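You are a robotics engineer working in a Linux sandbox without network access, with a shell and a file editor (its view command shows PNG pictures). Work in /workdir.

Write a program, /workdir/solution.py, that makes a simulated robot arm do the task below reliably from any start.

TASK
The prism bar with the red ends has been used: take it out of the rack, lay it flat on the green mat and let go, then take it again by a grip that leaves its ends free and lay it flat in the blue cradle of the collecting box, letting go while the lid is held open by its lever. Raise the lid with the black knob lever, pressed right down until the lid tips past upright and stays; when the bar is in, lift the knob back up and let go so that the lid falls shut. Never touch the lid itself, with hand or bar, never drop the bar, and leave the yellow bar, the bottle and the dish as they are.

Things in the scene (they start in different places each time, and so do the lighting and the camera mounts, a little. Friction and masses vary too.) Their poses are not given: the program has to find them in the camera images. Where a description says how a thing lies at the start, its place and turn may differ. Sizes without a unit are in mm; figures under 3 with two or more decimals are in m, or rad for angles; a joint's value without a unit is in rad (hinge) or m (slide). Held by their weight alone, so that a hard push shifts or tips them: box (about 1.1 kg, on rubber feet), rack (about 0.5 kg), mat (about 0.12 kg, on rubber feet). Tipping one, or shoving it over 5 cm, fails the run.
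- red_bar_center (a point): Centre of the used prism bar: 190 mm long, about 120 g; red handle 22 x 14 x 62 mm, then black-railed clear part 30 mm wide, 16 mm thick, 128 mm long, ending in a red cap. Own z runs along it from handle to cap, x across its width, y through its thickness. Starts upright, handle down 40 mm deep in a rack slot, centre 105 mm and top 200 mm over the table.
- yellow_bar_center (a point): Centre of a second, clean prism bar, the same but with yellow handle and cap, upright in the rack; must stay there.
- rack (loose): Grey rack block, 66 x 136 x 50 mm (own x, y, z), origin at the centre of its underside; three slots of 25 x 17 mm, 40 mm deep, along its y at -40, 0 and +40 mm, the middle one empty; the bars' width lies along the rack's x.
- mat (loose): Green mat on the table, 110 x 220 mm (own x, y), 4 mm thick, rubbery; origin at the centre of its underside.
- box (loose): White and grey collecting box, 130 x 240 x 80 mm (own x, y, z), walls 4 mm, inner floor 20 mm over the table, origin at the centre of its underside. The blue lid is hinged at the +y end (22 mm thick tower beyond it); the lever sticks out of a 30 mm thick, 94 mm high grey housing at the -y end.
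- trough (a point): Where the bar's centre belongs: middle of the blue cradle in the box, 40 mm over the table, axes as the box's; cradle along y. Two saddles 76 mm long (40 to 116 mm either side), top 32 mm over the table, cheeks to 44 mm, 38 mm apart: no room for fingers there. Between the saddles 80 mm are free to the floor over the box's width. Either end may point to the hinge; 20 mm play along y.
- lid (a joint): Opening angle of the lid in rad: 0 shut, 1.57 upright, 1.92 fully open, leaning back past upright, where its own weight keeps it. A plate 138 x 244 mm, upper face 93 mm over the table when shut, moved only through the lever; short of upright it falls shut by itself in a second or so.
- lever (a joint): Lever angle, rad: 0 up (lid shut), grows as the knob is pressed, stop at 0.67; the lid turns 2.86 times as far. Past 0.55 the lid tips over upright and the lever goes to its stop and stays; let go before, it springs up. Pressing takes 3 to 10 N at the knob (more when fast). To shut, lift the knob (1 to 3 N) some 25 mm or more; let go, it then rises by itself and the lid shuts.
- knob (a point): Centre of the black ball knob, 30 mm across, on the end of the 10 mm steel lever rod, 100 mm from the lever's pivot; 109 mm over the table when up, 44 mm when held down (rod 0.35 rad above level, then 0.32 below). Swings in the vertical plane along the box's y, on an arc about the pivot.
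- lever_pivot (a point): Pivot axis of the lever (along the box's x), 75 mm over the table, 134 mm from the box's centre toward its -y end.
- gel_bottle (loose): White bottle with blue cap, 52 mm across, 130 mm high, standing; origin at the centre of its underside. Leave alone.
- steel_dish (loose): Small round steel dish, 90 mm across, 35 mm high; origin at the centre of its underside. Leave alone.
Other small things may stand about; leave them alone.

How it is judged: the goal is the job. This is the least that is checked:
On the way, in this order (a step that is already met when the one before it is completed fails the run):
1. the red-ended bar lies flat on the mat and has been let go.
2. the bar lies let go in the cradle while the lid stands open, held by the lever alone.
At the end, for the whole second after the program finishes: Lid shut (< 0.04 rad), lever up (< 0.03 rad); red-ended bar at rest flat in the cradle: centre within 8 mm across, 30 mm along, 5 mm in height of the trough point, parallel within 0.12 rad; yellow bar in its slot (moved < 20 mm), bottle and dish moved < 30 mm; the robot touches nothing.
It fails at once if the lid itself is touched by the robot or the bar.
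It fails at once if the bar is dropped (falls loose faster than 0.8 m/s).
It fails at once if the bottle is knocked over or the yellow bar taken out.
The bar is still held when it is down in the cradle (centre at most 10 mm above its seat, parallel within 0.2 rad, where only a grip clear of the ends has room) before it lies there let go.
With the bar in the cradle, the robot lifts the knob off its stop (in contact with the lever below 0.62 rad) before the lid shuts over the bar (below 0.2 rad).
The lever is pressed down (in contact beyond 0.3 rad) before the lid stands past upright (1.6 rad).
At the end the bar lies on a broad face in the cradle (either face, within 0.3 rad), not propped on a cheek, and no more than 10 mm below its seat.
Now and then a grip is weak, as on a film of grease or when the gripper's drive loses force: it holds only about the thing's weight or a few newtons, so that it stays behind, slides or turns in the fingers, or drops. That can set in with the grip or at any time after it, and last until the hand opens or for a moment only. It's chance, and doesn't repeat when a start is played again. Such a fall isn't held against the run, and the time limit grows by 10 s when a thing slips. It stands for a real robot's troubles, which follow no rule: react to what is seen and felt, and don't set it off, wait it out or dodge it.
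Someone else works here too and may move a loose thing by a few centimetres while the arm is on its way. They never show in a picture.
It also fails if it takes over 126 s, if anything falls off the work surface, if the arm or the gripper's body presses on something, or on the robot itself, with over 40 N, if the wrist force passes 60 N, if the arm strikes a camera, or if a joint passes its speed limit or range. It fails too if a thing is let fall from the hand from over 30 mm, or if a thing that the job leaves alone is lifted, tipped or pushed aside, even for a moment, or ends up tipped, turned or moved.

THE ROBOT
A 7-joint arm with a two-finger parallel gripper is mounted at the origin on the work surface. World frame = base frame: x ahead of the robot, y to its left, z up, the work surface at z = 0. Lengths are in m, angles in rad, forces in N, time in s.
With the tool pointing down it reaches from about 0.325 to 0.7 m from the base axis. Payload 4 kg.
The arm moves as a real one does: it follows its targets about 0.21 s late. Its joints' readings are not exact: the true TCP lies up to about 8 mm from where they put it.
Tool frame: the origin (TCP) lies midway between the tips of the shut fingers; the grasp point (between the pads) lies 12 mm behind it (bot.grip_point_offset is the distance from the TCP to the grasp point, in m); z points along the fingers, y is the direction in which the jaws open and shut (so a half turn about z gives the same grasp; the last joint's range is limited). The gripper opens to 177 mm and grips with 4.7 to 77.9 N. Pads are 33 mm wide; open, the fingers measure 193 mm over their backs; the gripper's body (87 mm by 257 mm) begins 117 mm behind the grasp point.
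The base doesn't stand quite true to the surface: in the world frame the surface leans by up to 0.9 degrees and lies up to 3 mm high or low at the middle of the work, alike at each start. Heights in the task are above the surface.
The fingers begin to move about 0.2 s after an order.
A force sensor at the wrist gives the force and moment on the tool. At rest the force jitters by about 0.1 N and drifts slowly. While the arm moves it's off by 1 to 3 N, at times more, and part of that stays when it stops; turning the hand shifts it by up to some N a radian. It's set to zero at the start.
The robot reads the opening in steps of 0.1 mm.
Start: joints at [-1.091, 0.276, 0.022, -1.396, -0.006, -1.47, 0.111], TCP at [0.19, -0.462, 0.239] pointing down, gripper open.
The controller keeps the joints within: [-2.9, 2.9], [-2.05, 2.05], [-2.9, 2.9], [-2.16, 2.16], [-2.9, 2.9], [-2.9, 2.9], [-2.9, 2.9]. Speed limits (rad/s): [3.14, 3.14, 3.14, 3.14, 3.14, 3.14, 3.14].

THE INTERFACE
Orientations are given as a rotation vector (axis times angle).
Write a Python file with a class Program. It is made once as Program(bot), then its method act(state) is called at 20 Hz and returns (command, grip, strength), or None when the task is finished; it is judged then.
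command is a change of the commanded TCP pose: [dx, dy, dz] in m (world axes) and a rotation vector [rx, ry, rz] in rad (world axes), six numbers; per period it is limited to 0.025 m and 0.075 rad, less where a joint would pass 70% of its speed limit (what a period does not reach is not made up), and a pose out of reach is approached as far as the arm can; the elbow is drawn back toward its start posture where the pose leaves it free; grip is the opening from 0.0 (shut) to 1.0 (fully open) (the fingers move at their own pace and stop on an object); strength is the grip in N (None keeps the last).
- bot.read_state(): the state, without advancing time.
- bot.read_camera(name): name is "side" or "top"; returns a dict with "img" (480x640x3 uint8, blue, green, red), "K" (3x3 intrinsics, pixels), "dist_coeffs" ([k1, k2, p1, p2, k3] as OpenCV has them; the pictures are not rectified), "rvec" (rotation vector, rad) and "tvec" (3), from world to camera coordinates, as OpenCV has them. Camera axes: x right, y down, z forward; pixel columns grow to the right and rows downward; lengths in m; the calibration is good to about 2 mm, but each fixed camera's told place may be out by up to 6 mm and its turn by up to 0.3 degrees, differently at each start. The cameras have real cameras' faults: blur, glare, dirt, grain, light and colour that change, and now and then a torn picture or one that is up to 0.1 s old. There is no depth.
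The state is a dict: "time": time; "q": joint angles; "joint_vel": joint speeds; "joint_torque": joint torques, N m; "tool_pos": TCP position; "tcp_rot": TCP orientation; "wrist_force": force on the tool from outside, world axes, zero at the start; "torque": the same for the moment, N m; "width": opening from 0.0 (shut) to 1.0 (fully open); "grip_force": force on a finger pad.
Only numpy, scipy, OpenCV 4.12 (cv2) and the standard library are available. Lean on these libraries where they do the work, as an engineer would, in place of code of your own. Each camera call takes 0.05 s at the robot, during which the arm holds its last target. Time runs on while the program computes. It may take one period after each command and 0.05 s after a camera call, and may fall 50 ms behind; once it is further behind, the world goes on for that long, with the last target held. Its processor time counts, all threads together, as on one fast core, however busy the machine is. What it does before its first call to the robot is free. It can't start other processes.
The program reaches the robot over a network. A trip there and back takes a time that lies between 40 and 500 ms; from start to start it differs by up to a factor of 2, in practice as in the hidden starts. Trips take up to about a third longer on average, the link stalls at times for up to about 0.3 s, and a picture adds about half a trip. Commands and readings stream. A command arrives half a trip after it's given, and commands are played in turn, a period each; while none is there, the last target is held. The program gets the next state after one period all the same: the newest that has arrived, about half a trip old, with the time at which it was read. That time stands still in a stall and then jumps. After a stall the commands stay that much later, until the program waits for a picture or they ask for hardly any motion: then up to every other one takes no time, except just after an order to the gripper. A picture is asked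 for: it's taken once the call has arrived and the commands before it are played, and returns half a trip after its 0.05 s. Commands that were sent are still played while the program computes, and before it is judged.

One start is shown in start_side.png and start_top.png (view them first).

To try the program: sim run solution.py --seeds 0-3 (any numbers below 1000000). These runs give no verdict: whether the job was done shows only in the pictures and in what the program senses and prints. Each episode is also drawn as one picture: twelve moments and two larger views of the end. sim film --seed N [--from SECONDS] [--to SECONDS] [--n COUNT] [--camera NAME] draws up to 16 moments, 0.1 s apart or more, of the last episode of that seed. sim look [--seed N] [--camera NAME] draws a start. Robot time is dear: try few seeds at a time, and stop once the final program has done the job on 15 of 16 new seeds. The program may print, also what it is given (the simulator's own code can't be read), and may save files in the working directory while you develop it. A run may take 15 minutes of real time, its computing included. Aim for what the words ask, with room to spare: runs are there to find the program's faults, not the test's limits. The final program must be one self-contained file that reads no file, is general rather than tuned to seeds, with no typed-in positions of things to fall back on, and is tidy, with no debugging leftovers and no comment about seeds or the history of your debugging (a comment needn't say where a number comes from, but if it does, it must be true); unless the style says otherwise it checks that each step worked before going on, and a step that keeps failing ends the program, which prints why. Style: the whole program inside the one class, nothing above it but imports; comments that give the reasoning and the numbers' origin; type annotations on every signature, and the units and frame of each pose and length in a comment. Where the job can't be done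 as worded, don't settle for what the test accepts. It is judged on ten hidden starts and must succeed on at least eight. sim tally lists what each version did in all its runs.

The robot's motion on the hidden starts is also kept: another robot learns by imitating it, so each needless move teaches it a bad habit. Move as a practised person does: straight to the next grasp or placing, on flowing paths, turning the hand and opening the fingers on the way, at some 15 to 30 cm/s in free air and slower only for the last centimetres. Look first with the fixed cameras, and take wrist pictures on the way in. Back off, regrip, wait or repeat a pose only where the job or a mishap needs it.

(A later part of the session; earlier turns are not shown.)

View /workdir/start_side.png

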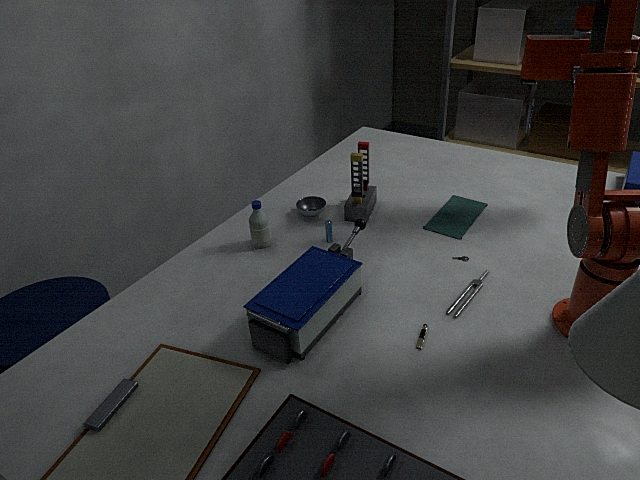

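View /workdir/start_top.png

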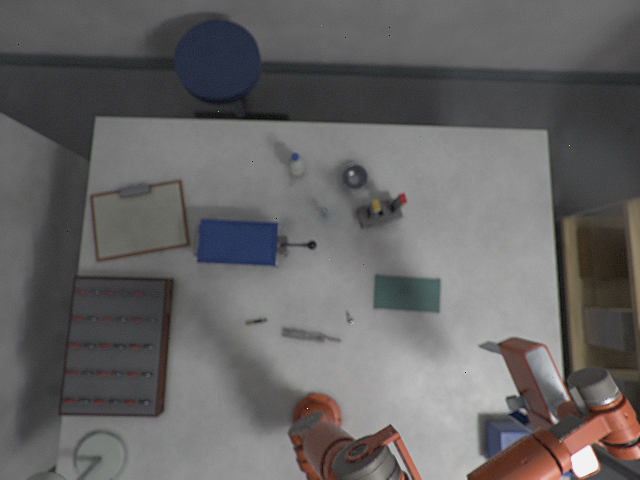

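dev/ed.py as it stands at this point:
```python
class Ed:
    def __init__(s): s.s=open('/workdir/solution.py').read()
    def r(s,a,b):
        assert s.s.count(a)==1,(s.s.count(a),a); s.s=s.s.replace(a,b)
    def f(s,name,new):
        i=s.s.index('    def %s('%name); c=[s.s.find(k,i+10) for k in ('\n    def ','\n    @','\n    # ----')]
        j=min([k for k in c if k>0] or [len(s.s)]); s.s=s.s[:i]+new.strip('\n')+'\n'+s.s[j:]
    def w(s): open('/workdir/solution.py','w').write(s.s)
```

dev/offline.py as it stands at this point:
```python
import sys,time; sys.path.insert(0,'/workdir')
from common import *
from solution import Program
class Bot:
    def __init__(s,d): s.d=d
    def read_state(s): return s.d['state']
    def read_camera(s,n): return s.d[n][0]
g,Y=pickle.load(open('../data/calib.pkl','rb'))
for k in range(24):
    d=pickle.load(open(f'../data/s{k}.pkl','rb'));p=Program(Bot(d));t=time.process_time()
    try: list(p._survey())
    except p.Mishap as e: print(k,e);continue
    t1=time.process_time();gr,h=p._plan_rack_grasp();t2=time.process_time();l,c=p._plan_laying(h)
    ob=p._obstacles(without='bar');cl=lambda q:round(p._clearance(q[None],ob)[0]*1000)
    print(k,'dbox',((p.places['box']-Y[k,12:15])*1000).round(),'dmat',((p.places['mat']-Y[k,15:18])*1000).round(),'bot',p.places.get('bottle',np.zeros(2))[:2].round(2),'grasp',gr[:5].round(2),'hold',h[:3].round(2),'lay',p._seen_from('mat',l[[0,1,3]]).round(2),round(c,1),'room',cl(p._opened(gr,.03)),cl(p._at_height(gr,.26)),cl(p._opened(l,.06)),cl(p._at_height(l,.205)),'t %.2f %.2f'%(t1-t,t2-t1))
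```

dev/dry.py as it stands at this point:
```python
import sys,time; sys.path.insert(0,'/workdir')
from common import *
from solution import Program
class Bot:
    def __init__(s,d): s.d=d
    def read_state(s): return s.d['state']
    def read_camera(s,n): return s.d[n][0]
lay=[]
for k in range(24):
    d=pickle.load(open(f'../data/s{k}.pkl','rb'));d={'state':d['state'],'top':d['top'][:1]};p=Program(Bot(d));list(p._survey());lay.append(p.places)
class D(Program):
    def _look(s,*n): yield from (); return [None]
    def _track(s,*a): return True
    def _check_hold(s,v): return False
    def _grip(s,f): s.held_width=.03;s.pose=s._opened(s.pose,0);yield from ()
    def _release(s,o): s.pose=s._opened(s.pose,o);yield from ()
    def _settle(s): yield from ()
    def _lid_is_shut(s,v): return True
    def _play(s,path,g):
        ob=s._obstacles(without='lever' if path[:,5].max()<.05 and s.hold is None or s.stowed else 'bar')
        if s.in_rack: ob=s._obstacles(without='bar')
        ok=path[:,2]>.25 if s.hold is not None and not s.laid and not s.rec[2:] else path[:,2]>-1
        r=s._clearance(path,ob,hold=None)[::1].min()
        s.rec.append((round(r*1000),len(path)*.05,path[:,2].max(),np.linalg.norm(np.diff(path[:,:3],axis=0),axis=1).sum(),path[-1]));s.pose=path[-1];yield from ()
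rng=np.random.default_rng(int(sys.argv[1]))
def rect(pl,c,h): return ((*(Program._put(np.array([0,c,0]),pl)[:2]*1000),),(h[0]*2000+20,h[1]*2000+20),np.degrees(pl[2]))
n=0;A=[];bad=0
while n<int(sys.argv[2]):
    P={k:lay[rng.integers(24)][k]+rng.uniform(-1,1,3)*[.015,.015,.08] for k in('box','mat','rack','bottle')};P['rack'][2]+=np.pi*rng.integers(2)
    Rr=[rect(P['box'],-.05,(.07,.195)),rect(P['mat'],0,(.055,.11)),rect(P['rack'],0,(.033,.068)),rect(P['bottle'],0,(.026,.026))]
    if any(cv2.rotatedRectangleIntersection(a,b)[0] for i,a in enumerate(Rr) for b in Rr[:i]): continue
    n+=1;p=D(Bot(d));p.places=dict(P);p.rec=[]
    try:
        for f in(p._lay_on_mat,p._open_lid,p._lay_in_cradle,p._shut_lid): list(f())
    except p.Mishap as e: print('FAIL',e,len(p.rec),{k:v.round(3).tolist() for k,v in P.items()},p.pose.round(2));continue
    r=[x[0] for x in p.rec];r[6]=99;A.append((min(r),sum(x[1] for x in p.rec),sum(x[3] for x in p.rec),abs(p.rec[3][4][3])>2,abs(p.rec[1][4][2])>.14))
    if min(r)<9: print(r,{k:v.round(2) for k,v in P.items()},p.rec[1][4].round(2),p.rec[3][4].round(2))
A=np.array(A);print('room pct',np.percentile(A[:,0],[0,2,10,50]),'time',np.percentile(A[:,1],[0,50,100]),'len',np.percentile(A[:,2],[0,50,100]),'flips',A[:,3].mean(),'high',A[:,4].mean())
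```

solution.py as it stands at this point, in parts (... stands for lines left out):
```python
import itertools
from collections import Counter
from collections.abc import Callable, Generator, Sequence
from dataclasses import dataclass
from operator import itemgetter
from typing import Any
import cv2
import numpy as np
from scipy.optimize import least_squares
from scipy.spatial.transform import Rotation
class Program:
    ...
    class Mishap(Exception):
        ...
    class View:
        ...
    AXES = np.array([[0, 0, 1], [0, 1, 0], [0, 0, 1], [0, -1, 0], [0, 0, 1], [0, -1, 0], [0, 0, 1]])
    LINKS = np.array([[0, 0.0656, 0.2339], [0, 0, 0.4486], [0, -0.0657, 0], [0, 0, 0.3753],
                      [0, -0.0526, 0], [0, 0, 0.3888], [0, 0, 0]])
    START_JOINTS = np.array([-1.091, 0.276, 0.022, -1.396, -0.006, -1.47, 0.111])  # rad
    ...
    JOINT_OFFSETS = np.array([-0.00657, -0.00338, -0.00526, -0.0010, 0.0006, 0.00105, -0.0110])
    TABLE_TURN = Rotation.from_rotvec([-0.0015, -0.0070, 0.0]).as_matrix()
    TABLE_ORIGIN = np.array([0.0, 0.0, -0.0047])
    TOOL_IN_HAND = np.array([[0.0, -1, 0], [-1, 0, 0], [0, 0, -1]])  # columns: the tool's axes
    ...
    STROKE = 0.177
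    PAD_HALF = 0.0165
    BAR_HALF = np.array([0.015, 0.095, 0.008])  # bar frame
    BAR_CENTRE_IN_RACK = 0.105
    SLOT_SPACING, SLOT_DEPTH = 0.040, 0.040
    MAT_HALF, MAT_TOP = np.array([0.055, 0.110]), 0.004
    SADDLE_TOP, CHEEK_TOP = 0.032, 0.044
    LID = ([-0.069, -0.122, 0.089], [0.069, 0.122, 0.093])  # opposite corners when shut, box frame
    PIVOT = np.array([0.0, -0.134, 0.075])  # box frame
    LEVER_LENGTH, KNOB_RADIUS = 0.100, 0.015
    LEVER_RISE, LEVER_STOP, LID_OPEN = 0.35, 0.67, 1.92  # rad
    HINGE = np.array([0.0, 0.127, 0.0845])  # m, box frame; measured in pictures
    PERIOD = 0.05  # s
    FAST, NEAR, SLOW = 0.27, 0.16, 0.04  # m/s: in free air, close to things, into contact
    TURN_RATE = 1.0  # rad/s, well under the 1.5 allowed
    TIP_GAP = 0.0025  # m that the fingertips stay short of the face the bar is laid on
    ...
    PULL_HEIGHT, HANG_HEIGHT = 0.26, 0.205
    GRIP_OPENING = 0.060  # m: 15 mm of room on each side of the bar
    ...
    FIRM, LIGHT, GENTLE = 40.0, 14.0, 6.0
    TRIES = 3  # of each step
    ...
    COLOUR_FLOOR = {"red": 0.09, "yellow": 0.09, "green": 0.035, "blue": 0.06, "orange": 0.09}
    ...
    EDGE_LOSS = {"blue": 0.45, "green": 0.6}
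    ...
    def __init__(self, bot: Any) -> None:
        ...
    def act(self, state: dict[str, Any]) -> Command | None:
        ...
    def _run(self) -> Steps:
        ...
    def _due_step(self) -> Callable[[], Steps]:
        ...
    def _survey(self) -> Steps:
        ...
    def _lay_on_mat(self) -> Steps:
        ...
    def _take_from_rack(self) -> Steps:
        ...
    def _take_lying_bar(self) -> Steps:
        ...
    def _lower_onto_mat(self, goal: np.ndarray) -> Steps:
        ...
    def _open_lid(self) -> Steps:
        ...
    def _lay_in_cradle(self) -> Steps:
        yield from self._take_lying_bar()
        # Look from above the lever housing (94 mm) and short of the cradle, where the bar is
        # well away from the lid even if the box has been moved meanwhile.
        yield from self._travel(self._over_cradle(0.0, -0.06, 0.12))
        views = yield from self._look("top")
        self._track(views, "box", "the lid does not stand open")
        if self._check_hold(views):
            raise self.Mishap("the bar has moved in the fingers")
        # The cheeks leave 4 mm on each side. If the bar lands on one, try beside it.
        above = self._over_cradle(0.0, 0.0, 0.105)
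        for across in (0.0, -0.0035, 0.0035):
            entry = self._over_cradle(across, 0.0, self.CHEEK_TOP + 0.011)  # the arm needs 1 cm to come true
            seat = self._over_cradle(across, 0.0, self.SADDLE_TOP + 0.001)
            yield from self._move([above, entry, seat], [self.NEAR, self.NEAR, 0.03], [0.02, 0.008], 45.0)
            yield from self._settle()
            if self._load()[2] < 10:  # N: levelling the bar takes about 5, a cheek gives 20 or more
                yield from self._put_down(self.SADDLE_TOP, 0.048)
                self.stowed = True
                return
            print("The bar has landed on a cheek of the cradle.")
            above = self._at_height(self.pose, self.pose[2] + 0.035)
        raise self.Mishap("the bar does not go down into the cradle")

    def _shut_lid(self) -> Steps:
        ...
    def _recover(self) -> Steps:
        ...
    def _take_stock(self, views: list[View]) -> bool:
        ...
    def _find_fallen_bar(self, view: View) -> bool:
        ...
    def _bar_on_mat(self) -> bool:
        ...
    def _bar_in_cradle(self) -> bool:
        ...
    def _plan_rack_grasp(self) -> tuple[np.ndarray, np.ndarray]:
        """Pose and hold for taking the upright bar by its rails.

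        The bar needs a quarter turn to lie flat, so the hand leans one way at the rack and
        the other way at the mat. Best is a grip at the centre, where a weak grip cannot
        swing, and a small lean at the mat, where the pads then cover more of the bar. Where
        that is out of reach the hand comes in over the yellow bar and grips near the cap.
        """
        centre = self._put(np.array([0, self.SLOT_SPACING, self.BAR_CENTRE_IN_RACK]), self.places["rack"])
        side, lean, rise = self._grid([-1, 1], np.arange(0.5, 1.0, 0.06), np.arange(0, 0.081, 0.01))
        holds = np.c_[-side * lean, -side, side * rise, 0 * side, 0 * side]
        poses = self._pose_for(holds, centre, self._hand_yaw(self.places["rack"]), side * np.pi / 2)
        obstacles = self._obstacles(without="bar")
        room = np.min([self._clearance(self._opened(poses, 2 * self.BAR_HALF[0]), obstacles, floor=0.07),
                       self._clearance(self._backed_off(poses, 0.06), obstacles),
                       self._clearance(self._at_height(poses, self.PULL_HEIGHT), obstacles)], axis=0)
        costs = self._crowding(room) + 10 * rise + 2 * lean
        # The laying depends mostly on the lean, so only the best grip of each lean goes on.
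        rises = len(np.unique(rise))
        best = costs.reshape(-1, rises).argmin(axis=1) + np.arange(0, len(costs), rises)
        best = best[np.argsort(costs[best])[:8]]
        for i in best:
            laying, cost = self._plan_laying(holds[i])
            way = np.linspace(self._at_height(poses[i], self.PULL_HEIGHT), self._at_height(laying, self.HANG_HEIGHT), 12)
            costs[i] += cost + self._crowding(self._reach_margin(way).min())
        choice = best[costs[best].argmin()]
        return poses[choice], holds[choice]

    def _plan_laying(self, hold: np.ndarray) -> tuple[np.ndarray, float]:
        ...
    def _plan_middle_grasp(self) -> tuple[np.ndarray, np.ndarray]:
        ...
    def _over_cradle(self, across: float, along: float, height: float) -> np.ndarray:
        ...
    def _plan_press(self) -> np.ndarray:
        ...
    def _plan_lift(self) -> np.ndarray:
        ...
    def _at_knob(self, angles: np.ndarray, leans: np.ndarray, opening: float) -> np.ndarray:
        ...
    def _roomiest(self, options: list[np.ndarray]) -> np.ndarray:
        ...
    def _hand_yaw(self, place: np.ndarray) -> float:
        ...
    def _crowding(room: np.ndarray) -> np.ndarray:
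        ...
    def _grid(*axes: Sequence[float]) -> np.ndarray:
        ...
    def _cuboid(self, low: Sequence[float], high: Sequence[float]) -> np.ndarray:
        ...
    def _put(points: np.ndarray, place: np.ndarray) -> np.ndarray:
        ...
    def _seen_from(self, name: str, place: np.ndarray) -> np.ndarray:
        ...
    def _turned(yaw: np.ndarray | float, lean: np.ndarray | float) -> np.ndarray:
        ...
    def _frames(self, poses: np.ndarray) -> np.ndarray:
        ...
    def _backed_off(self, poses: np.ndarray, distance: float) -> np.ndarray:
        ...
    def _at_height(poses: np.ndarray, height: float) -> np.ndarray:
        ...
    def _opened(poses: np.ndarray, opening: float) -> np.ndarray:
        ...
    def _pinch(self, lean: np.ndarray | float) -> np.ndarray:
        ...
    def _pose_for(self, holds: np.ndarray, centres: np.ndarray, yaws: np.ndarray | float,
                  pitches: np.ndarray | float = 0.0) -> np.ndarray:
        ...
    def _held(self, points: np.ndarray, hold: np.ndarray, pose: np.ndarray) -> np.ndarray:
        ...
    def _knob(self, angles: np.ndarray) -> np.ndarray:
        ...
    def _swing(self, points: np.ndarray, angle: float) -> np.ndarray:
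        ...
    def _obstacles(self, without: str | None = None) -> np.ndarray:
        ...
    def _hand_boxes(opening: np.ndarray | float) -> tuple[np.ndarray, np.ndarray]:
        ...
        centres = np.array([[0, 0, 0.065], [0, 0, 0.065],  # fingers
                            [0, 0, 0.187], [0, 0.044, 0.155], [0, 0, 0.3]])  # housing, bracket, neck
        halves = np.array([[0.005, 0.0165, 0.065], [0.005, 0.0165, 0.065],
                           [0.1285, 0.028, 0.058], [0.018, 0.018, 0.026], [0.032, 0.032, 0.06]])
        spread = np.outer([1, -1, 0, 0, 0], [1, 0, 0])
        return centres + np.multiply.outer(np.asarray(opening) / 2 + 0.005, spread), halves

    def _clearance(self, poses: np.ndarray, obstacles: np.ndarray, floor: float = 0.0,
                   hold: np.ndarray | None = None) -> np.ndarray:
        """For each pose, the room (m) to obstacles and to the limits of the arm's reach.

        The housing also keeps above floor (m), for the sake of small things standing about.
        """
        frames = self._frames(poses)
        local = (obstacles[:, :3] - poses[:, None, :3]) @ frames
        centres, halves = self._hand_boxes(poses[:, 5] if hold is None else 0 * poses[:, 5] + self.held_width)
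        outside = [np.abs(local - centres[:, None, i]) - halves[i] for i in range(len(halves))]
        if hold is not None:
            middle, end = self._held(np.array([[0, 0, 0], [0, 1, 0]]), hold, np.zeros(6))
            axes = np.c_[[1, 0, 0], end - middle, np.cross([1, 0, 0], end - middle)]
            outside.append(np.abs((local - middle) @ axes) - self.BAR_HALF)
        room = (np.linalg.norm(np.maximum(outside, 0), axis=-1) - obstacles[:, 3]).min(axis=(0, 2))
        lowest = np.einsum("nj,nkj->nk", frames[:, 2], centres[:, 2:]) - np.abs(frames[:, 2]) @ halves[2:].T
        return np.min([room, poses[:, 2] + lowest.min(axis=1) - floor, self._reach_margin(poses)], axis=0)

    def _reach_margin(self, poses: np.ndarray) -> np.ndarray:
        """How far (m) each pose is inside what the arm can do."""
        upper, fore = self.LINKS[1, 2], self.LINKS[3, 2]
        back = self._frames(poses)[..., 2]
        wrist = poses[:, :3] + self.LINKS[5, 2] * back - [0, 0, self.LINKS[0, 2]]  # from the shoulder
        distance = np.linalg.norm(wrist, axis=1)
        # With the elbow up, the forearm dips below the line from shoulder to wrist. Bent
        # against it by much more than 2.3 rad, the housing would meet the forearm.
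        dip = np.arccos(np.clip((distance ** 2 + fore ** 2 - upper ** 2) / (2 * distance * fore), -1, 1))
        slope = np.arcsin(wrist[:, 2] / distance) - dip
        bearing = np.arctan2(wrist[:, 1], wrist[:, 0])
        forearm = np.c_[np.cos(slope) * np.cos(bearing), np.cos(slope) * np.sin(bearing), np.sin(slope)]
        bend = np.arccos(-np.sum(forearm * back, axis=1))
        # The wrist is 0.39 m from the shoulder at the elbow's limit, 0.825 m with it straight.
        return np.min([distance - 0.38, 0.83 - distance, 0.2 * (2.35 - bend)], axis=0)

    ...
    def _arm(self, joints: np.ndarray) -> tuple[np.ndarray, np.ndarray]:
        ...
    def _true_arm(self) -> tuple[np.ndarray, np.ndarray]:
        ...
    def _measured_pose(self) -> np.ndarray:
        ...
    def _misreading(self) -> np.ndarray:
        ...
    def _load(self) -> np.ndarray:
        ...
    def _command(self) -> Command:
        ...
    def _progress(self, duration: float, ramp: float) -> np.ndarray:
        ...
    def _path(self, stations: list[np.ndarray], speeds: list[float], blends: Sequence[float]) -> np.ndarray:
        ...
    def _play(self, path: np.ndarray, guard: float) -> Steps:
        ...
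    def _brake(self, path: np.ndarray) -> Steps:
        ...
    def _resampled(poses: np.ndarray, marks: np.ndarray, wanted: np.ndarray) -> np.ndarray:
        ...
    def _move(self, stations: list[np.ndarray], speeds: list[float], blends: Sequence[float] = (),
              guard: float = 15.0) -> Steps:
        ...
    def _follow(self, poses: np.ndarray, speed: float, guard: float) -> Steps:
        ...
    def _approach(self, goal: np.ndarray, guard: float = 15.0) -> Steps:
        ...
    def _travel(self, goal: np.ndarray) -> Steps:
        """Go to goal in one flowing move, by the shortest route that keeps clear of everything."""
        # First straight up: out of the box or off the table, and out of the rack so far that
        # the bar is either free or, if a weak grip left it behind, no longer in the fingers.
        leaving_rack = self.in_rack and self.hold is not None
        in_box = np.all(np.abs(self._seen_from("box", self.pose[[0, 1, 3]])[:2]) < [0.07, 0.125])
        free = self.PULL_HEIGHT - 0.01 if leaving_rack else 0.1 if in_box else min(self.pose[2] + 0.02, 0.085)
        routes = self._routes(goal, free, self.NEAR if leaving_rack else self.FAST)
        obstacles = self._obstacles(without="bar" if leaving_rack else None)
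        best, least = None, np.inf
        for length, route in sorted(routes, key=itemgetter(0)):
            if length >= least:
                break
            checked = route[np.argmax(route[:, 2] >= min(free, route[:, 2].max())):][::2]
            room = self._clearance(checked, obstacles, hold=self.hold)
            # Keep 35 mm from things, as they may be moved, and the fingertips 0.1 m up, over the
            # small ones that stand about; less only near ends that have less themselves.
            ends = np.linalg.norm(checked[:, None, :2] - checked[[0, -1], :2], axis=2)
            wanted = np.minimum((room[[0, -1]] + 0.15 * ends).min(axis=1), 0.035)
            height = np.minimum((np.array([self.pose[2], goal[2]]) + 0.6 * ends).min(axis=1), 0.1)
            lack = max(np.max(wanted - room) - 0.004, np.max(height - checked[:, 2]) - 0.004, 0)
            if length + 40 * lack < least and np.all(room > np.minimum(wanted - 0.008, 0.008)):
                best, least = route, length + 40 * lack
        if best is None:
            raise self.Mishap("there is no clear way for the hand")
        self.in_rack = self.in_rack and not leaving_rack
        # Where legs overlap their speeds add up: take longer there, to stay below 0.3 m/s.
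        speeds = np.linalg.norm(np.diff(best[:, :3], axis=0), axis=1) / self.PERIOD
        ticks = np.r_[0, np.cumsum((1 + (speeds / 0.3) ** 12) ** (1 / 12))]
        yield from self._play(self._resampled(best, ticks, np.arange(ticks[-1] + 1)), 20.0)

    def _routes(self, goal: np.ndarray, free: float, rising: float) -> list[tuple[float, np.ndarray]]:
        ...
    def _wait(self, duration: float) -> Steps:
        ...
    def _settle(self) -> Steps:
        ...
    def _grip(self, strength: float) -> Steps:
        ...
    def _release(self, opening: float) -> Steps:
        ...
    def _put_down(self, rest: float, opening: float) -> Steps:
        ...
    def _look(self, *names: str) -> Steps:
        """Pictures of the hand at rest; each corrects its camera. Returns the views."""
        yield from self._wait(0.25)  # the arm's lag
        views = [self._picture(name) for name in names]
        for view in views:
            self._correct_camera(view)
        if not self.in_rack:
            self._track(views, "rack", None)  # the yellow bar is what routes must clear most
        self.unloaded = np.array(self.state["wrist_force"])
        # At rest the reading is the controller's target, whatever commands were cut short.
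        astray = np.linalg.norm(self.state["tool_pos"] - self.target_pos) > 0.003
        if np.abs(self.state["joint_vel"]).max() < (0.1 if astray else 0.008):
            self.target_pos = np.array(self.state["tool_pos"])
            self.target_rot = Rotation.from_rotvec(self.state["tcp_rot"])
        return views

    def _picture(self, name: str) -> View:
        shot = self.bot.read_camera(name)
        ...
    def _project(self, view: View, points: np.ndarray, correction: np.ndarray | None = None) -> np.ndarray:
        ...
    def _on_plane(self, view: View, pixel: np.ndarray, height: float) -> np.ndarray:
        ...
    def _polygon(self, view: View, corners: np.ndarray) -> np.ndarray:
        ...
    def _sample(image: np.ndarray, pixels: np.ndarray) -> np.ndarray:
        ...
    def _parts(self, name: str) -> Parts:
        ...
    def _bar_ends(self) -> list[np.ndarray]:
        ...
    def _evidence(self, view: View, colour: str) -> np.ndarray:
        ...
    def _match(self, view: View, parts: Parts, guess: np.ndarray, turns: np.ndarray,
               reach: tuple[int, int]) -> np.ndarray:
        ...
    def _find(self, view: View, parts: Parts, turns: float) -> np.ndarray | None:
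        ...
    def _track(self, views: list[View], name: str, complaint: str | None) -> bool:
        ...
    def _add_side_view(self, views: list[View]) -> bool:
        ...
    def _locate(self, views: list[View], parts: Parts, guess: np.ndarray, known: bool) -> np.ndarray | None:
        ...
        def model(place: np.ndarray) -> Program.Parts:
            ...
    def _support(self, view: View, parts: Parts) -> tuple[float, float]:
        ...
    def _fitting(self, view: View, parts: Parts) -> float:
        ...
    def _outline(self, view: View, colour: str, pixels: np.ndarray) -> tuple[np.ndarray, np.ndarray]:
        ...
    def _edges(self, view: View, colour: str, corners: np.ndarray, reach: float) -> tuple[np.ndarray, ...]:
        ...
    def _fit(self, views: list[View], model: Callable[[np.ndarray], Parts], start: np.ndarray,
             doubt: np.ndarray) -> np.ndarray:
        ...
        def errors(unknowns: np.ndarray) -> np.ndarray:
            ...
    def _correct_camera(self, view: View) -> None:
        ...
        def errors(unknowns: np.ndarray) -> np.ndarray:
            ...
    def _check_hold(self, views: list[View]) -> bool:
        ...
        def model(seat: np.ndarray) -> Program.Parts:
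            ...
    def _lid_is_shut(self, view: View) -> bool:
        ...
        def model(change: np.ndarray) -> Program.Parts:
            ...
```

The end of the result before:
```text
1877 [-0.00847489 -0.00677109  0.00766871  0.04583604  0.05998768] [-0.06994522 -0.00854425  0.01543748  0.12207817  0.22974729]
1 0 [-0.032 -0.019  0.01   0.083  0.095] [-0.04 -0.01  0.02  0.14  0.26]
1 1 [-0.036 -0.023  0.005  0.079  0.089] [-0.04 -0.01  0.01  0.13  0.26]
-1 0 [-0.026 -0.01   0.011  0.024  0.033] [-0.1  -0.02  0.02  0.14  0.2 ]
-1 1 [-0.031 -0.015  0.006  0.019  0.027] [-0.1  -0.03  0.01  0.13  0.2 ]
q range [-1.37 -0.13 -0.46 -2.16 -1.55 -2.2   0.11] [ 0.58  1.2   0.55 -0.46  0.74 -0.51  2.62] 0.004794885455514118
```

```bash
cd /workdir/dev && export OPENBLAS_NUM_THREADS=1; cat >> rm.py <<'E'
s=np.cross(f,back);s/=np.linalg.norm(s,axis=1,keepdims=True);d,_=fa(w0-.0526*s)
for m in(true<.46,true>.77):
    print(m.sum(),np.percentile((d0-true)[m],[0,10,50,90,100]).round(3),np.percentile((d-true)[m],[0,10,50,90,100]).round(3))
E
python3 rm.py | tail -2
```

```text
52 [0.013 0.02  0.036 0.055 0.06 ] [-0.026 -0.018 -0.006  0.022  0.033]
50 [0.003 0.003 0.007 0.008 0.011] [0.013 0.015 0.018 0.02  0.023]
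```

```bash
cd /workdir/dev && export OPENBLAS_NUM_THREADS=1; python3 - <<'E'
from ed import Ed
e=Ed()
e.r('''        # The wrist is 0.39 m from the shoulder at the elbow's limit, 0.825 m with it straight.
        return np.min([distance - 0.38, 0.83 - distance, 0.2 * (2.35 - bend)], axis=0)
''','''        # The forearm ends beside the wrist, which counts when the hand leans sideways.
        beside = np.cross(forearm, back) / np.maximum(np.sin(bend), 0.1)[:, None]
        folded = np.linalg.norm(wrist + self.LINKS[4, 1] * beside, axis=1)
        # The arm spans 0.39 m at the elbow's limit and 0.825 m with it straight.
        return np.min([folded - 0.38, 0.83 - distance, 0.2 * (2.35 - bend)], axis=0)
''')
e.r('''            if self._load()[2] < 10:  # N: levelling the bar takes about 5, a cheek gives 20 or more
''','''            if self._load()[2] < 17:  # N: a bar that sits 3 mm low in the pads gives 13, a cheek over 20
''')
e.r('''            self.target_rot = Rotation.from_rotvec(self.state["tcp_rot"])
        return views
''','''            self.target_rot = Rotation.from_rotvec(self.state["tcp_rot"])
            if astray:
                self.pose = self._opened(self._measured_pose(), self.pose[5])
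        return views
''')
e.w()
E
for s in 0 1 2 3; do python3 dry.py 1$s 150 > dryb$s.txt & done; wait; cat dryb?.txt | cut -c1-330; python3 offline.py | cut -c1-200 | sed 's/dbox.*grasp//'
```

```text
FAIL there is no clear way for the hand 2 {'box': [0.484, 0.096, -0.11], 'mat': [0.373, -0.298, -0.068], 'rack': [0.628, -0.309, 5.768], 'bottle': [0.788, 0.066, -0.15]} [ 0.64 -0.28  0.17 -0.52 -0.59  0.  ]
[31, 30, 23, 10, 6, 66, 99, 60, 49, 33, 25, 64, 62, 63] {'box': array([ 0.63,  0.08, -0.24]), 'mat': array([ 0.42, -0.31, -0.06]), 'rack': array([ 0.63, -0.3 ,  5.77]), 'bottle': array([0.76, 0.07, 0.11])} [ 0.65 -0.28  0.17 -0.51 -0.59  0.06] [ 0.41 -0.24  0.02 -0.06  0.98  0.  ]
[26, 26, 18, 23, 25, 5, 99, 136, 55, 49, 25, 0, 0, 4] {'box': array([ 0.5 ,  0.13, -0.13]), 'mat': array([ 0.37, -0.38, -0.04]), 'rack': array([ 0.61, -0.18, -3.16]), 'bottle': array([0.8 , 0.1 , 0.35])} [ 0.61 -0.21  0.17 -0.02  0.71  0.06] [ 0.35 -0.45  0.02 -0.34 -0.86  0.  ]
room pct [ 0.   13.92 19.8  24.  ] time [23.95 26.6  29.25] len [2.7349 3.4279 4.0879] flips 0.020134228187919462 high 0.40939597315436244
room pct [ 9.  15.  19.8 24. ] time [24.    26.575 28.9  ] len [2.6051 3.397  3.9504] flips 0.013333333333333334 high 0.4
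[24, 24, 15, 30, 25, 21, 99, 133, 55, 49, 25, 8, 8, 36] {'box': array([ 0.59,  0.11, -0.25]), 'mat': array([ 0.35, -0.33,  0.17]), 'rack': array([ 0.67, -0.23,  3.6 ]), 'bottle': array([0.76, 0.05, 0.01])} [ 0.69 -0.26  0.18  0.46  0.77  0.06] [ 0.34 -0.4   0.02 -0.13 -0.8   0.  ]
[22, 14, 12, -7, -8, 66, 99, 136, 47, 49, 25, 64, 62, 63] {'box': array([ 0.49,  0.27, -0.24]), 'mat': array([ 0.41, -0.39,  0.12]), 'rack': array([ 0.52, -0.17, -2.57]), 'bottle': array([0.79, 0.08, 0.1 ])} [ 0.54 -0.2   0.18  0.57  0.83  0.06] [ 0.4  -0.32  0.02  3.06 -0.74  0.  ]
room pct [-8.  9. 18. 23.] time [24.05  26.275 28.45 ] len [2.6849 3.3664 3.8759] flips 0.02666666666666667 high 0.54
FAIL there is no clear way for the hand 2 {'box': [0.465, 0.109, -0.139], 'mat': [0.337, -0.321, 0.04], 'rack': [0.638, -0.289, 5.835], 'bottle': [0.818, 0.092, 0.233]} [ 0.65 -0.26  0.17 -0.45 -0.59  0.  ]
[18, 18, 6, 21, 21, 66, 99, 31, 31, 49, 25, 64, 62, 63] {'box': array([0.57, 0.19, 0.11]), 'mat': array([ 0.5 , -0.23, -0.08]), 'rack': array([ 0.64, -0.29,  5.76]), 'bottle': array([ 0.76,  0.08, -0.12])} [ 0.65 -0.26  0.18 -0.52 -0.95  0.06] [ 0.5  -0.16  0.02 -0.28  0.62  0.  ]
[16, 16, 3, 17, 17, 66, 99, 86, 55, 49, 25, 64, 62, 63] {'box': array([ 0.47,  0.21, -0.06]), 'mat': array([ 0.41, -0.23, -0.12]), 'rack': array([ 0.65, -0.25, -0.37]), 'bottle': array([0.78, 0.1 , 0.08])} [ 0.67 -0.22  0.18 -0.37 -1.01  0.06] [ 0.44 -0.16  0.02 -0.42  0.56  0.  ]
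room pct [ 3.   13.92 18.   23.  ] time [24.4  26.3  28.75] len [2.808  3.3748 3.9039] flips 0.006711409395973154 high 0.4563758389261745
0  [ 0.64 -0.23  0.11  0.02  1.07] hold [-0.5  -1.    0.01] lay [ 0. -0.  0.] 0.0 room 24 97 99 110 t 0.25 0.08
1  [ 0.63 -0.19  0.1  -0.25 -1.07] hold [ 0.5  1.  -0. ] lay [-0.   -0.01  0.  ] 0.0 room 33 46 65 150 t 0.30 0.09
2  [ 0.67 -0.22  0.1  -0.19  1.07] hold [-0.5 -1.   0. ] lay [-0.    0.01  0.  ] 0.1 room 33 58 25 109 t 0.21 0.06
3  [ 0.63 -0.27  0.1   0.02  1.07] hold [-0.5 -1.   0. ] lay [ 0.    0.01 -0.2 ] 0.2 room 33 97 25 108 t 0.18 0.06
4  [ 0.56 -0.21  0.09 -0.03 -0.71] hold [ 0.86  1.   -0.  ] lay [0.   0.01 3.14] 2.0 room 32 41 44 66 t 0.18 0.06
5  [ 0.53 -0.26  0.1  -0.04  1.07] hold [-0.5 -1.   0. ] lay [ 0.    0.01 -0.1 ] 0.1 room 33 97 31 92 t 0.18 0.06
6  [ 0.61 -0.2   0.1   0.35  1.07] hold [-0.5 -1.   0. ] lay [-0.    0.01  0.  ] 0.0 room 33 97 92 143 t 0.19 0.05
7  [ 0.49 -0.19  0.1  -0.08 -1.07] hold [ 0.5  1.  -0. ] lay [-0.   -0.01 -0.2 ] 0.2 room 33 51 37 131 t 0.19 0.05
8  [ 0.54 -0.26  0.1  -0.18  1.07] hold [-0.5 -1.   0. ] lay [-0.02  0.01  0.  ] 0.2 room 33 97 29 107 t 0.18 0.06
9  [ 0.57 -0.29  0.11 -0.31  1.07] hold [-0.5  -1.    0.01] lay [-0.  -0.  -0.2] 0.2 room 25 97 29 109 t 0.19 0.06
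10  [ 0.55 -0.39  0.17 -0.3   0.59] hold [-0.98 -1.    0.08] lay [-0.01 -0.07 -0.2 ] 0.2 room 24 76 66 28 t 0.19 0.06
11  [ 0.58 -0.34  0.17 -0.14  0.65] hold [-0.92 -1.    0.08] lay [-0.02 -0.07 -0.3 ] 0.3 room 22 76 77 26 t 0.19 0.06
12  [ 0.5  -0.24  0.1  -0.51 -1.07] hold [ 0.5  1.  -0. ] lay [-0.   -0.01  0.  ] 0.0 room 33 97 49 145 t 0.19 0.06
13  [ 0.61 -0.36  0.17 -0.14  0.59] hold [-0.98 -1.    0.08] lay [-0.02 -0.07 -0.3 ] 0.3 room 24 76 70 37 t 0.19 0.06
14  [ 0.56 -0.2   0.17  0.34  0.65] hold [-0.92 -1.    0.08] lay [-0.01 -0.07 -0.2 ] 0.2 room 22 76 77 32 t 0.19 0.06
15  [ 0.58 -0.39  0.17 -0.37  0.71] hold [-0.86 -1.    0.08] lay [-0.02 -0.07 -0.3 ] 0.3 room 19 71 61 25 t 0.18 0.06
16  [ 0.55 -0.21  0.17  0.54  0.71] hold [-0.86 -1.    0.08] lay [-0.02 -0.07 -0.3 ] 0.3 room 19 76 66 25 t 0.24 0.07
17  [ 0.64 -0.25  0.17  0.14  0.65] hold [-0.92 -1.    0.08] lay [-0.   -0.07  0.  ] 0.0 room 22 76 77 30 t 0.24 0.07
18  [ 0.61 -0.25  0.17  0.34  0.65] hold [-0.92 -1.    0.08] lay [-0.02 -0.07 -0.3 ] 0.3 room 22 76 67 33 t 0.26 0.08
19  [ 0.62 -0.22  0.17  0.05  0.65] hold [-0.92 -1.    0.08] lay [ 0.   -0.07  0.  ] 0.0 room 22 76 64 31 t 0.26 0.07
20  [ 0.64 -0.2   0.1   0.51  1.07] hold [-0.5 -1.   0. ] lay [0.   0.01 0.  ] 0.0 room 33 97 115 69 t 0.22 0.06
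21  [ 0.66 -0.22  0.17 -0.44 -0.71] hold [ 0.86  1.   -0.08] lay [ 0.02  0.07 -0.3 ] 0.3 room 19 52 31 88 t 0.19 0.06
22  [ 0.59 -0.35  0.17 -0.28  0.59] hold [-0.98 -1.    0.08] lay [-0.   -0.07  0.  ] 0.0 room 24 76 70 33 t 0.18 0.06
23  [ 0.61 -0.33  0.17 -0.47  0.59] hold [-0.98 -1.    0.08] lay [-0.   -0.07  0.  ] 0.0 room 24 28 64 53 t 0.19 0.06
```

```bash
cd /workdir/dev && export OPENBLAS_NUM_THREADS=1; python3 - <<'E'
from ed import Ed
e=Ed()
e.r('''            costs[i] += cost + self._crowding(self._reach_margin(way).min())
''','''            costs[i] += cost + self._crowding(self._reach_margin(way).min() + 0.012)  # a bowed route gains some
''')
e.w()
E
for s in 0 1 2 3; do python3 dry.py 1$s 150 > dryb$s.txt & done; wait; cat dryb?.txt | cut -c1-250; python3 offline.py | cut -c1-200 | sed 's/dbox.*grasp//' | sed -n 5p
cd ..; sim film --seed 20 --from 30 --to 36 --n 8 --camera side
```

```text
FAIL there is no clear way for the hand 2 {'box': [0.484, 0.096, -0.11], 'mat': [0.373, -0.298, -0.068], 'rack': [0.628, -0.309, 5.768], 'bottle': [0.788, 0.066, -0.15]} [ 0.64 -0.28  0.17 -0.52 -0.59  0.  ]
[31, 30, 23, 10, 6, 66, 99, 60, 49, 33, 25, 64, 62, 63] {'box': array([ 0.63,  0.08, -0.24]), 'mat': array([ 0.42, -0.31, -0.06]), 'rack': array([ 0.63, -0.3 ,  5.77]), 'bottle': array([0.76, 0.07, 0.11])} [ 0.65 -0.28  0.17 -0.51 -0.59  0.06] [ 0.41
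[26, 26, 18, 23, 25, 5, 99, 136, 55, 49, 25, 0, 0, 4] {'box': array([ 0.5 ,  0.13, -0.13]), 'mat': array([ 0.37, -0.38, -0.04]), 'rack': array([ 0.61, -0.18, -3.16]), 'bottle': array([0.8 , 0.1 , 0.35])} [ 0.61 -0.21  0.17 -0.02  0.71  0.06] [ 0.35 -
room pct [ 0.  12.  18.8 24. ] time [23.95 26.55 29.25] len [2.7349 3.4352 4.0879] flips 0.013422818791946308 high 0.40939597315436244
room pct [10.  15.  20.9 24. ] time [24.    26.575 28.9  ] len [2.6051 3.397  3.9504] flips 0.013333333333333334 high 0.4
[24, 24, 15, 30, 25, 21, 99, 133, 55, 49, 25, 8, 8, 36] {'box': array([ 0.59,  0.11, -0.25]), 'mat': array([ 0.35, -0.33,  0.17]), 'rack': array([ 0.67, -0.23,  3.6 ]), 'bottle': array([0.76, 0.05, 0.01])} [ 0.69 -0.26  0.18  0.46  0.77  0.06] [ 0.34
FAIL there is no clear way for the hand 2 {'box': [0.581, 0.162, -0.267], 'mat': [0.514, -0.233, -0.044], 'rack': [0.669, -0.231, 3.711], 'bottle': [0.762, 0.088, 0.079]} [ 0.69 -0.26  0.17  0.57  0.59  0.  ]
FAIL there is no clear way for the hand 2 {'box': [0.512, 0.248, -0.131], 'mat': [0.386, -0.152, 0.002], 'rack': [0.628, -0.291, 5.824], 'bottle': [0.805, 0.044, -0.168]} [ 0.64 -0.26  0.17 -0.46 -0.65  0.  ]
[22, 14, 12, -7, -8, 66, 99, 136, 47, 49, 25, 64, 62, 63] {'box': array([ 0.49,  0.27, -0.24]), 'mat': array([ 0.41, -0.39,  0.12]), 'rack': array([ 0.52, -0.17, -2.57]), 'bottle': array([0.79, 0.08, 0.1 ])} [ 0.54 -0.2   0.18  0.57  0.83  0.06] [ 0.
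room pct [-8. 12. 18. 23.] time [24.05  26.275 28.35 ] len [2.6849 3.3689 3.8759] flips 0.013513513513513514 high 0.527027027027027
FAIL there is no clear way for the hand 2 {'box': [0.465, 0.109, -0.139], 'mat': [0.337, -0.321, 0.04], 'rack': [0.638, -0.289, 5.835], 'bottle': [0.818, 0.092, 0.233]} [ 0.65 -0.26  0.17 -0.45 -0.59  0.  ]
[18, 18, 6, 21, 21, 66, 99, 31, 31, 49, 25, 64, 62, 63] {'box': array([0.57, 0.19, 0.11]), 'mat': array([ 0.5 , -0.23, -0.08]), 'rack': array([ 0.64, -0.29,  5.76]), 'bottle': array([ 0.76,  0.08, -0.12])} [ 0.65 -0.26  0.18 -0.52 -0.95  0.06] [ 0.5 
[16, 16, 3, 17, 17, 66, 99, 86, 55, 49, 25, 64, 62, 63] {'box': array([ 0.47,  0.21, -0.06]), 'mat': array([ 0.41, -0.23, -0.12]), 'rack': array([ 0.65, -0.25, -0.37]), 'bottle': array([0.78, 0.1 , 0.08])} [ 0.67 -0.22  0.18 -0.37 -1.01  0.06] [ 0.44
room pct [ 3.   14.96 18.   23.  ] time [24.4  26.3  28.75] len [2.808  3.3748 3.9039] flips 0.006711409395973154 high 0.4563758389261745
4  [ 0.56 -0.21  0.09 -0.03 -0.71] hold [ 0.86  1.   -0.  ] lay [0.   0.01 3.14] 2.0 room 32 41 44 66 t 0.19 0.06
picture: /workdir/pics/part_3_20.png
```

```bash
cd /workdir/dev && export OPENBLAS_NUM_THREADS=1; cat >> rm.py <<'E'
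print()
m=np.where(true<.455)[0]
for i in m: print(poses[i,:5].round(2),q[i,[2,3,4]].round(2),(np.r_[true[i],d0[i],d[i]]*1000).round())
E
python3 rm.py | tail -n +9 | tail -70
```

```text

[ 0.36 -0.28  0.2   0.44  0.49] [ 0.14 -2.14 -0.47] [402. 437. 420.]
[ 0.39 -0.26  0.19  0.43  0.57] [-0.16 -2.16 -0.69] [395. 425. 400.]
[ 0.45 -0.24  0.18  0.45  0.7 ] [-0.3  -2.16 -0.91] [395. 425. 390.]
[ 0.54 -0.21  0.17  0.47  0.88] [-0.31 -2.1  -1.18] [413. 450. 407.]
[ 0.59 -0.18  0.15  0.48  0.99] [-0.31 -2.05 -1.3 ] [431. 470. 426.]
[ 0.6  -0.17  0.13  0.49  1.02] [-0.31 -2.05 -1.36] [431. 469. 424.]
[ 0.62 -0.16  0.12  0.52  1.06] [-0.3  -2.02 -1.38] [443. 475. 430.]
[ 0.63 -0.18  0.11  0.51  1.07] [-0.32 -2.   -1.44] [450. 482. 436.]
[ 0.64 -0.2   0.1   0.51  1.07] [-0.33 -1.99 -1.49] [454. 486. 441.]
[ 0.62 -0.15  0.14  0.49  1.06] [-0.18 -2.02 -1.39] [443. 490. 446.]
[ 0.62 -0.16  0.13  0.51  1.07] [-0.18 -2.03 -1.42] [439. 477. 432.]
[ 0.62 -0.16  0.13  0.52  1.07] [-0.19 -2.03 -1.42] [439. 477. 432.]
[ 0.63 -0.18  0.11  0.52  1.07] [-0.2  -2.02 -1.48] [441. 477. 432.]
[ 0.64 -0.2   0.1   0.51  1.07] [-0.22 -2.01 -1.53] [446. 483. 437.]
[ 0.64 -0.2   0.1   0.52  1.07] [-0.22 -2.   -1.54] [448. 485. 440.]
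[ 0.64 -0.2   0.1   0.52  1.07] [-0.22 -2.   -1.55] [449. 485. 440.]
[ 0.64 -0.2   0.1   0.51  1.07] [-0.22 -2.   -1.55] [449. 486. 441.]
[ 0.64 -0.2   0.1   0.53  1.07] [-0.22 -2.   -1.54] [449. 483. 437.]
[ 0.64 -0.2   0.12  0.52  1.07] [-0.22 -1.99 -1.5 ] [452. 488. 442.]
[ 0.41 -0.25  0.2   0.05  0.68] [ 0.11 -2.02 -0.76] [443. 485. 456.]
[ 0.41 -0.25  0.2   0.05  0.68] [ 0.11 -2.02 -0.76] [443. 485. 455.]
[ 0.41 -0.25  0.2   0.05  0.68] [ 0.1  -2.03 -0.77] [439. 481. 451.]
[ 0.41 -0.25  0.14  0.05  0.68] [ 0.03 -2.11 -0.84] [411. 453. 420.]
[ 0.41 -0.25  0.06  0.05  0.67] [-0.25 -2.15 -0.87] [396. 422. 384.]
[ 0.41 -0.25  0.03  0.05  0.68] [-0.4  -2.16 -0.85] [395. 414. 374.]
[ 0.41 -0.25  0.02  0.04  0.68] [-0.45 -2.16 -0.83] [394. 412. 372.]
[ 0.41 -0.25  0.02  0.04  0.68] [-0.46 -2.16 -0.82] [394. 412. 372.]
[ 0.41 -0.25  0.02  0.04  0.68] [-0.46 -2.16 -0.82] [394. 412. 372.]
[ 0.41 -0.25  0.03  0.04  0.68] [-0.46 -2.15 -0.8 ] [396. 410. 370.]
[ 0.42 -0.22  0.09  0.02  0.61] [-0.38 -2.04 -0.64] [436. 449. 418.]
[ 0.5  -0.2   0.25  0.52  0.65] [ 0.44 -2.   -0.73] [448. 508. 482.]
[ 0.53 -0.17  0.22  0.54  0.71] [ 0.36 -2.05 -0.9 ] [433. 493. 461.]
[ 0.53 -0.17  0.22  0.54  0.71] [ 0.36 -2.05 -0.9 ] [433. 493. 461.]
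[ 0.53 -0.18  0.22  0.54  0.71] [ 0.33 -2.05 -0.91] [433. 492. 460.]
[ 0.55 -0.19  0.19  0.54  0.71] [ 0.27 -2.05 -0.96] [433. 490. 458.]
[ 0.56 -0.2   0.18  0.54  0.71] [ 0.22 -2.04 -0.99] [434. 490. 456.]
[ 0.56 -0.2   0.18  0.54  0.71] [ 0.18 -2.04 -1.  ] [436. 489. 456.]
[ 0.56 -0.21  0.18  0.54  0.71] [ 0.14 -2.03 -1.  ] [438. 489. 455.]
[ 0.56 -0.21  0.18  0.55  0.71] [ 0.11 -2.03 -0.99] [439. 488. 454.]
[ 0.56 -0.2   0.18  0.54  0.71] [ 0.09 -2.02 -0.98] [441. 490. 456.]
[ 0.4  -0.4   0.07  0.04  0.5 ] [-0.04 -2.   -0.73] [449. 485. 458.]
[ 0.4  -0.4   0.03  0.04  0.5 ] [-0.11 -2.04 -0.8 ] [435. 469. 439.]
[ 0.4  -0.4   0.02  0.04  0.5 ] [-0.14 -2.05 -0.82] [433. 465. 434.]
[ 0.4  -0.4   0.02  0.05  0.5 ] [-0.16 -2.05 -0.81] [432. 464. 432.]
[ 0.4  -0.4   0.01  0.04  0.5 ] [-0.18 -2.05 -0.8 ] [433. 462. 430.]
[ 0.4  -0.4   0.02  0.04  0.5 ] [-0.19 -2.04 -0.78] [436. 464. 432.]
```

```bash
cd /workdir/dev && export OPENBLAS_NUM_THREADS=1; python3 - <<'E'
from ed import Ed
e=Ed()
e.r('''    def _clearance(self, poses: np.ndarray, obstacles: np.ndarray, floor: float = 0.0,
                   hold: np.ndarray | None = None) -> np.ndarray:
        """For each pose, the room (m) to obstacles and to the limits of the arm's reach.
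''','''    def _clearance(self, poses: np.ndarray, obstacles: np.ndarray, floor: float = 0.0) -> np.ndarray:
        """For each pose, the room (m) to obstacles and to the limits of the arm's reach."""
        return np.minimum(self._room(poses, obstacles, floor, None), self._reach_margin(poses))

    def _room(self, poses: np.ndarray, obstacles: np.ndarray, floor: float, hold: np.ndarray | None) -> np.ndarray:
        """For each pose, the room (m) between obstacles and the hand with the bar it holds.
''')
e.r('''        return np.min([room, poses[:, 2] + lowest.min(axis=1) - floor, self._reach_margin(poses)], axis=0)
''','''        return np.minimum(room, poses[:, 2] + lowest.min(axis=1) - floor)
''')
e.r('''            room = self._clearance(checked, obstacles, hold=self.hold)
''','''            room, reach = self._room(checked, obstacles, 0.0, self.hold), self._reach_margin(checked)
            clearance = np.minimum(room, reach)
''')
e.r('''(room[[0, -1]] + 0.15''','''(clearance[[0, -1]] + 0.15''')
e.r('''np.max(wanted - room)''','''np.max(wanted - clearance)''')
e.r('''            if length + 40 * lack < least and np.all(room > np.minimum(wanted - 0.008, 0.008)):
''','''            # Grazing the limit of the reach is allowed at a pinch: the arm only falls a little short.
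            safe = np.all(room > np.minimum(wanted - 0.008, 0.008)) and reach.min() > -0.02
            if safe and length + 40 * lack < least:
''')
e.w()
E
sed -i 's/s._clearance(path,ob,hold=None)/s._clearance(path,ob)/' dry.py
for s in 0 1 2 3; do python3 dry.py 1$s 150 > dryb$s.txt & done; wait; cat dryb?.txt | cut -c1-250
```

View /workdir/pics/film_49_20.png

```text
FAIL there is no clear way for the hand 2 {'box': [0.484, 0.096, -0.11], 'mat': [0.373, -0.298, -0.068], 'rack': [0.628, -0.309, 5.768], 'bottle': [0.788, 0.066, -0.15]} [ 0.64 -0.28  0.17 -0.52 -0.59  0.  ]
[31, 30, 23, 10, 6, 66, 99, 60, 49, 33, 25, 64, 62, 63] {'box': array([ 0.63,  0.08, -0.24]), 'mat': array([ 0.42, -0.31, -0.06]), 'rack': array([ 0.63, -0.3 ,  5.77]), 'bottle': array([0.76, 0.07, 0.11])} [ 0.65 -0.28  0.17 -0.51 -0.59  0.06] [ 0.41
[26, 26, 18, 23, 25, 5, 99, 136, 55, 49, 25, 0, 0, 4] {'box': array([ 0.5 ,  0.13, -0.13]), 'mat': array([ 0.37, -0.38, -0.04]), 'rack': array([ 0.61, -0.18, -3.16]), 'bottle': array([0.8 , 0.1 , 0.35])} [ 0.61 -0.21  0.17 -0.02  0.71  0.06] [ 0.35 -
room pct [ 0.  12.  18.8 24. ] time [23.95 26.55 29.25] len [2.7349 3.4352 4.0879] flips 0.013422818791946308 high 0.40939597315436244
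room pct [10.  15.  20.9 24. ] time [24.    26.575 28.9  ] len [2.6051 3.397  3.9504] flips 0.013333333333333334 high 0.4
[24, 24, 15, 30, 25, 21, 99, 133, 55, 49, 25, 8, 8, 36] {'box': array([ 0.59,  0.11, -0.25]), 'mat': array([ 0.35, -0.33,  0.17]), 'rack': array([ 0.67, -0.23,  3.6 ]), 'bottle': array([0.76, 0.05, 0.01])} [ 0.69 -0.26  0.18  0.46  0.77  0.06] [ 0.34
[31, 30, -3, 36, 25, 60, 99, 24, 23, 49, 25, 46, 46, 63] {'box': array([ 0.58,  0.16, -0.27]), 'mat': array([ 0.51, -0.23, -0.04]), 'rack': array([ 0.67, -0.23,  3.71]), 'bottle': array([0.76, 0.09, 0.08])} [ 0.69 -0.26  0.17  0.57  0.59  0.06] [ 0.5
[28, 28, 3, 49, 25, 66, 99, 69, 55, 49, 25, 64, 62, 63] {'box': array([ 0.51,  0.25, -0.13]), 'mat': array([ 0.39, -0.15,  0.  ]), 'rack': array([ 0.63, -0.29,  5.82]), 'bottle': array([ 0.81,  0.04, -0.17])} [ 0.64 -0.26  0.17 -0.46 -0.65  0.06] [ 0
[22, 14, 12, -7, -8, 66, 99, 136, 47, 49, 25, 64, 62, 63] {'box': array([ 0.49,  0.27, -0.24]), 'mat': array([ 0.41, -0.39,  0.12]), 'rack': array([ 0.52, -0.17, -2.57]), 'bottle': array([0.79, 0.08, 0.1 ])} [ 0.54 -0.2   0.18  0.57  0.83  0.06] [ 0.
room pct [-8.   7.9 16.9 23. ] time [24.05  26.275 28.35 ] len [2.6849 3.3664 3.8759] flips 0.02 high 0.5333333333333333
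FAIL there is no clear way for the hand 2 {'box': [0.465, 0.109, -0.139], 'mat': [0.337, -0.321, 0.04], 'rack': [0.638, -0.289, 5.835], 'bottle': [0.818, 0.092, 0.233]} [ 0.65 -0.26  0.17 -0.45 -0.59  0.  ]
[18, 18, 6, 21, 21, 66, 99, 31, 31, 49, 25, 64, 62, 63] {'box': array([0.57, 0.19, 0.11]), 'mat': array([ 0.5 , -0.23, -0.08]), 'rack': array([ 0.64, -0.29,  5.76]), 'bottle': array([ 0.76,  0.08, -0.12])} [ 0.65 -0.26  0.18 -0.52 -0.95  0.06] [ 0.5 
[16, 16, 3, 17, 17, 66, 99, 86, 55, 49, 25, 64, 62, 63] {'box': array([ 0.47,  0.21, -0.06]), 'mat': array([ 0.41, -0.23, -0.12]), 'rack': array([ 0.65, -0.25, -0.37]), 'bottle': array([0.78, 0.1 , 0.08])} [ 0.67 -0.22  0.18 -0.37 -1.01  0.06] [ 0.44
room pct [ 3.   14.96 18.   23.  ] time [24.4  26.3  28.75] len [2.808  3.3748 3.9039] flips 0.006711409395973154 high 0.4563758389261745
```

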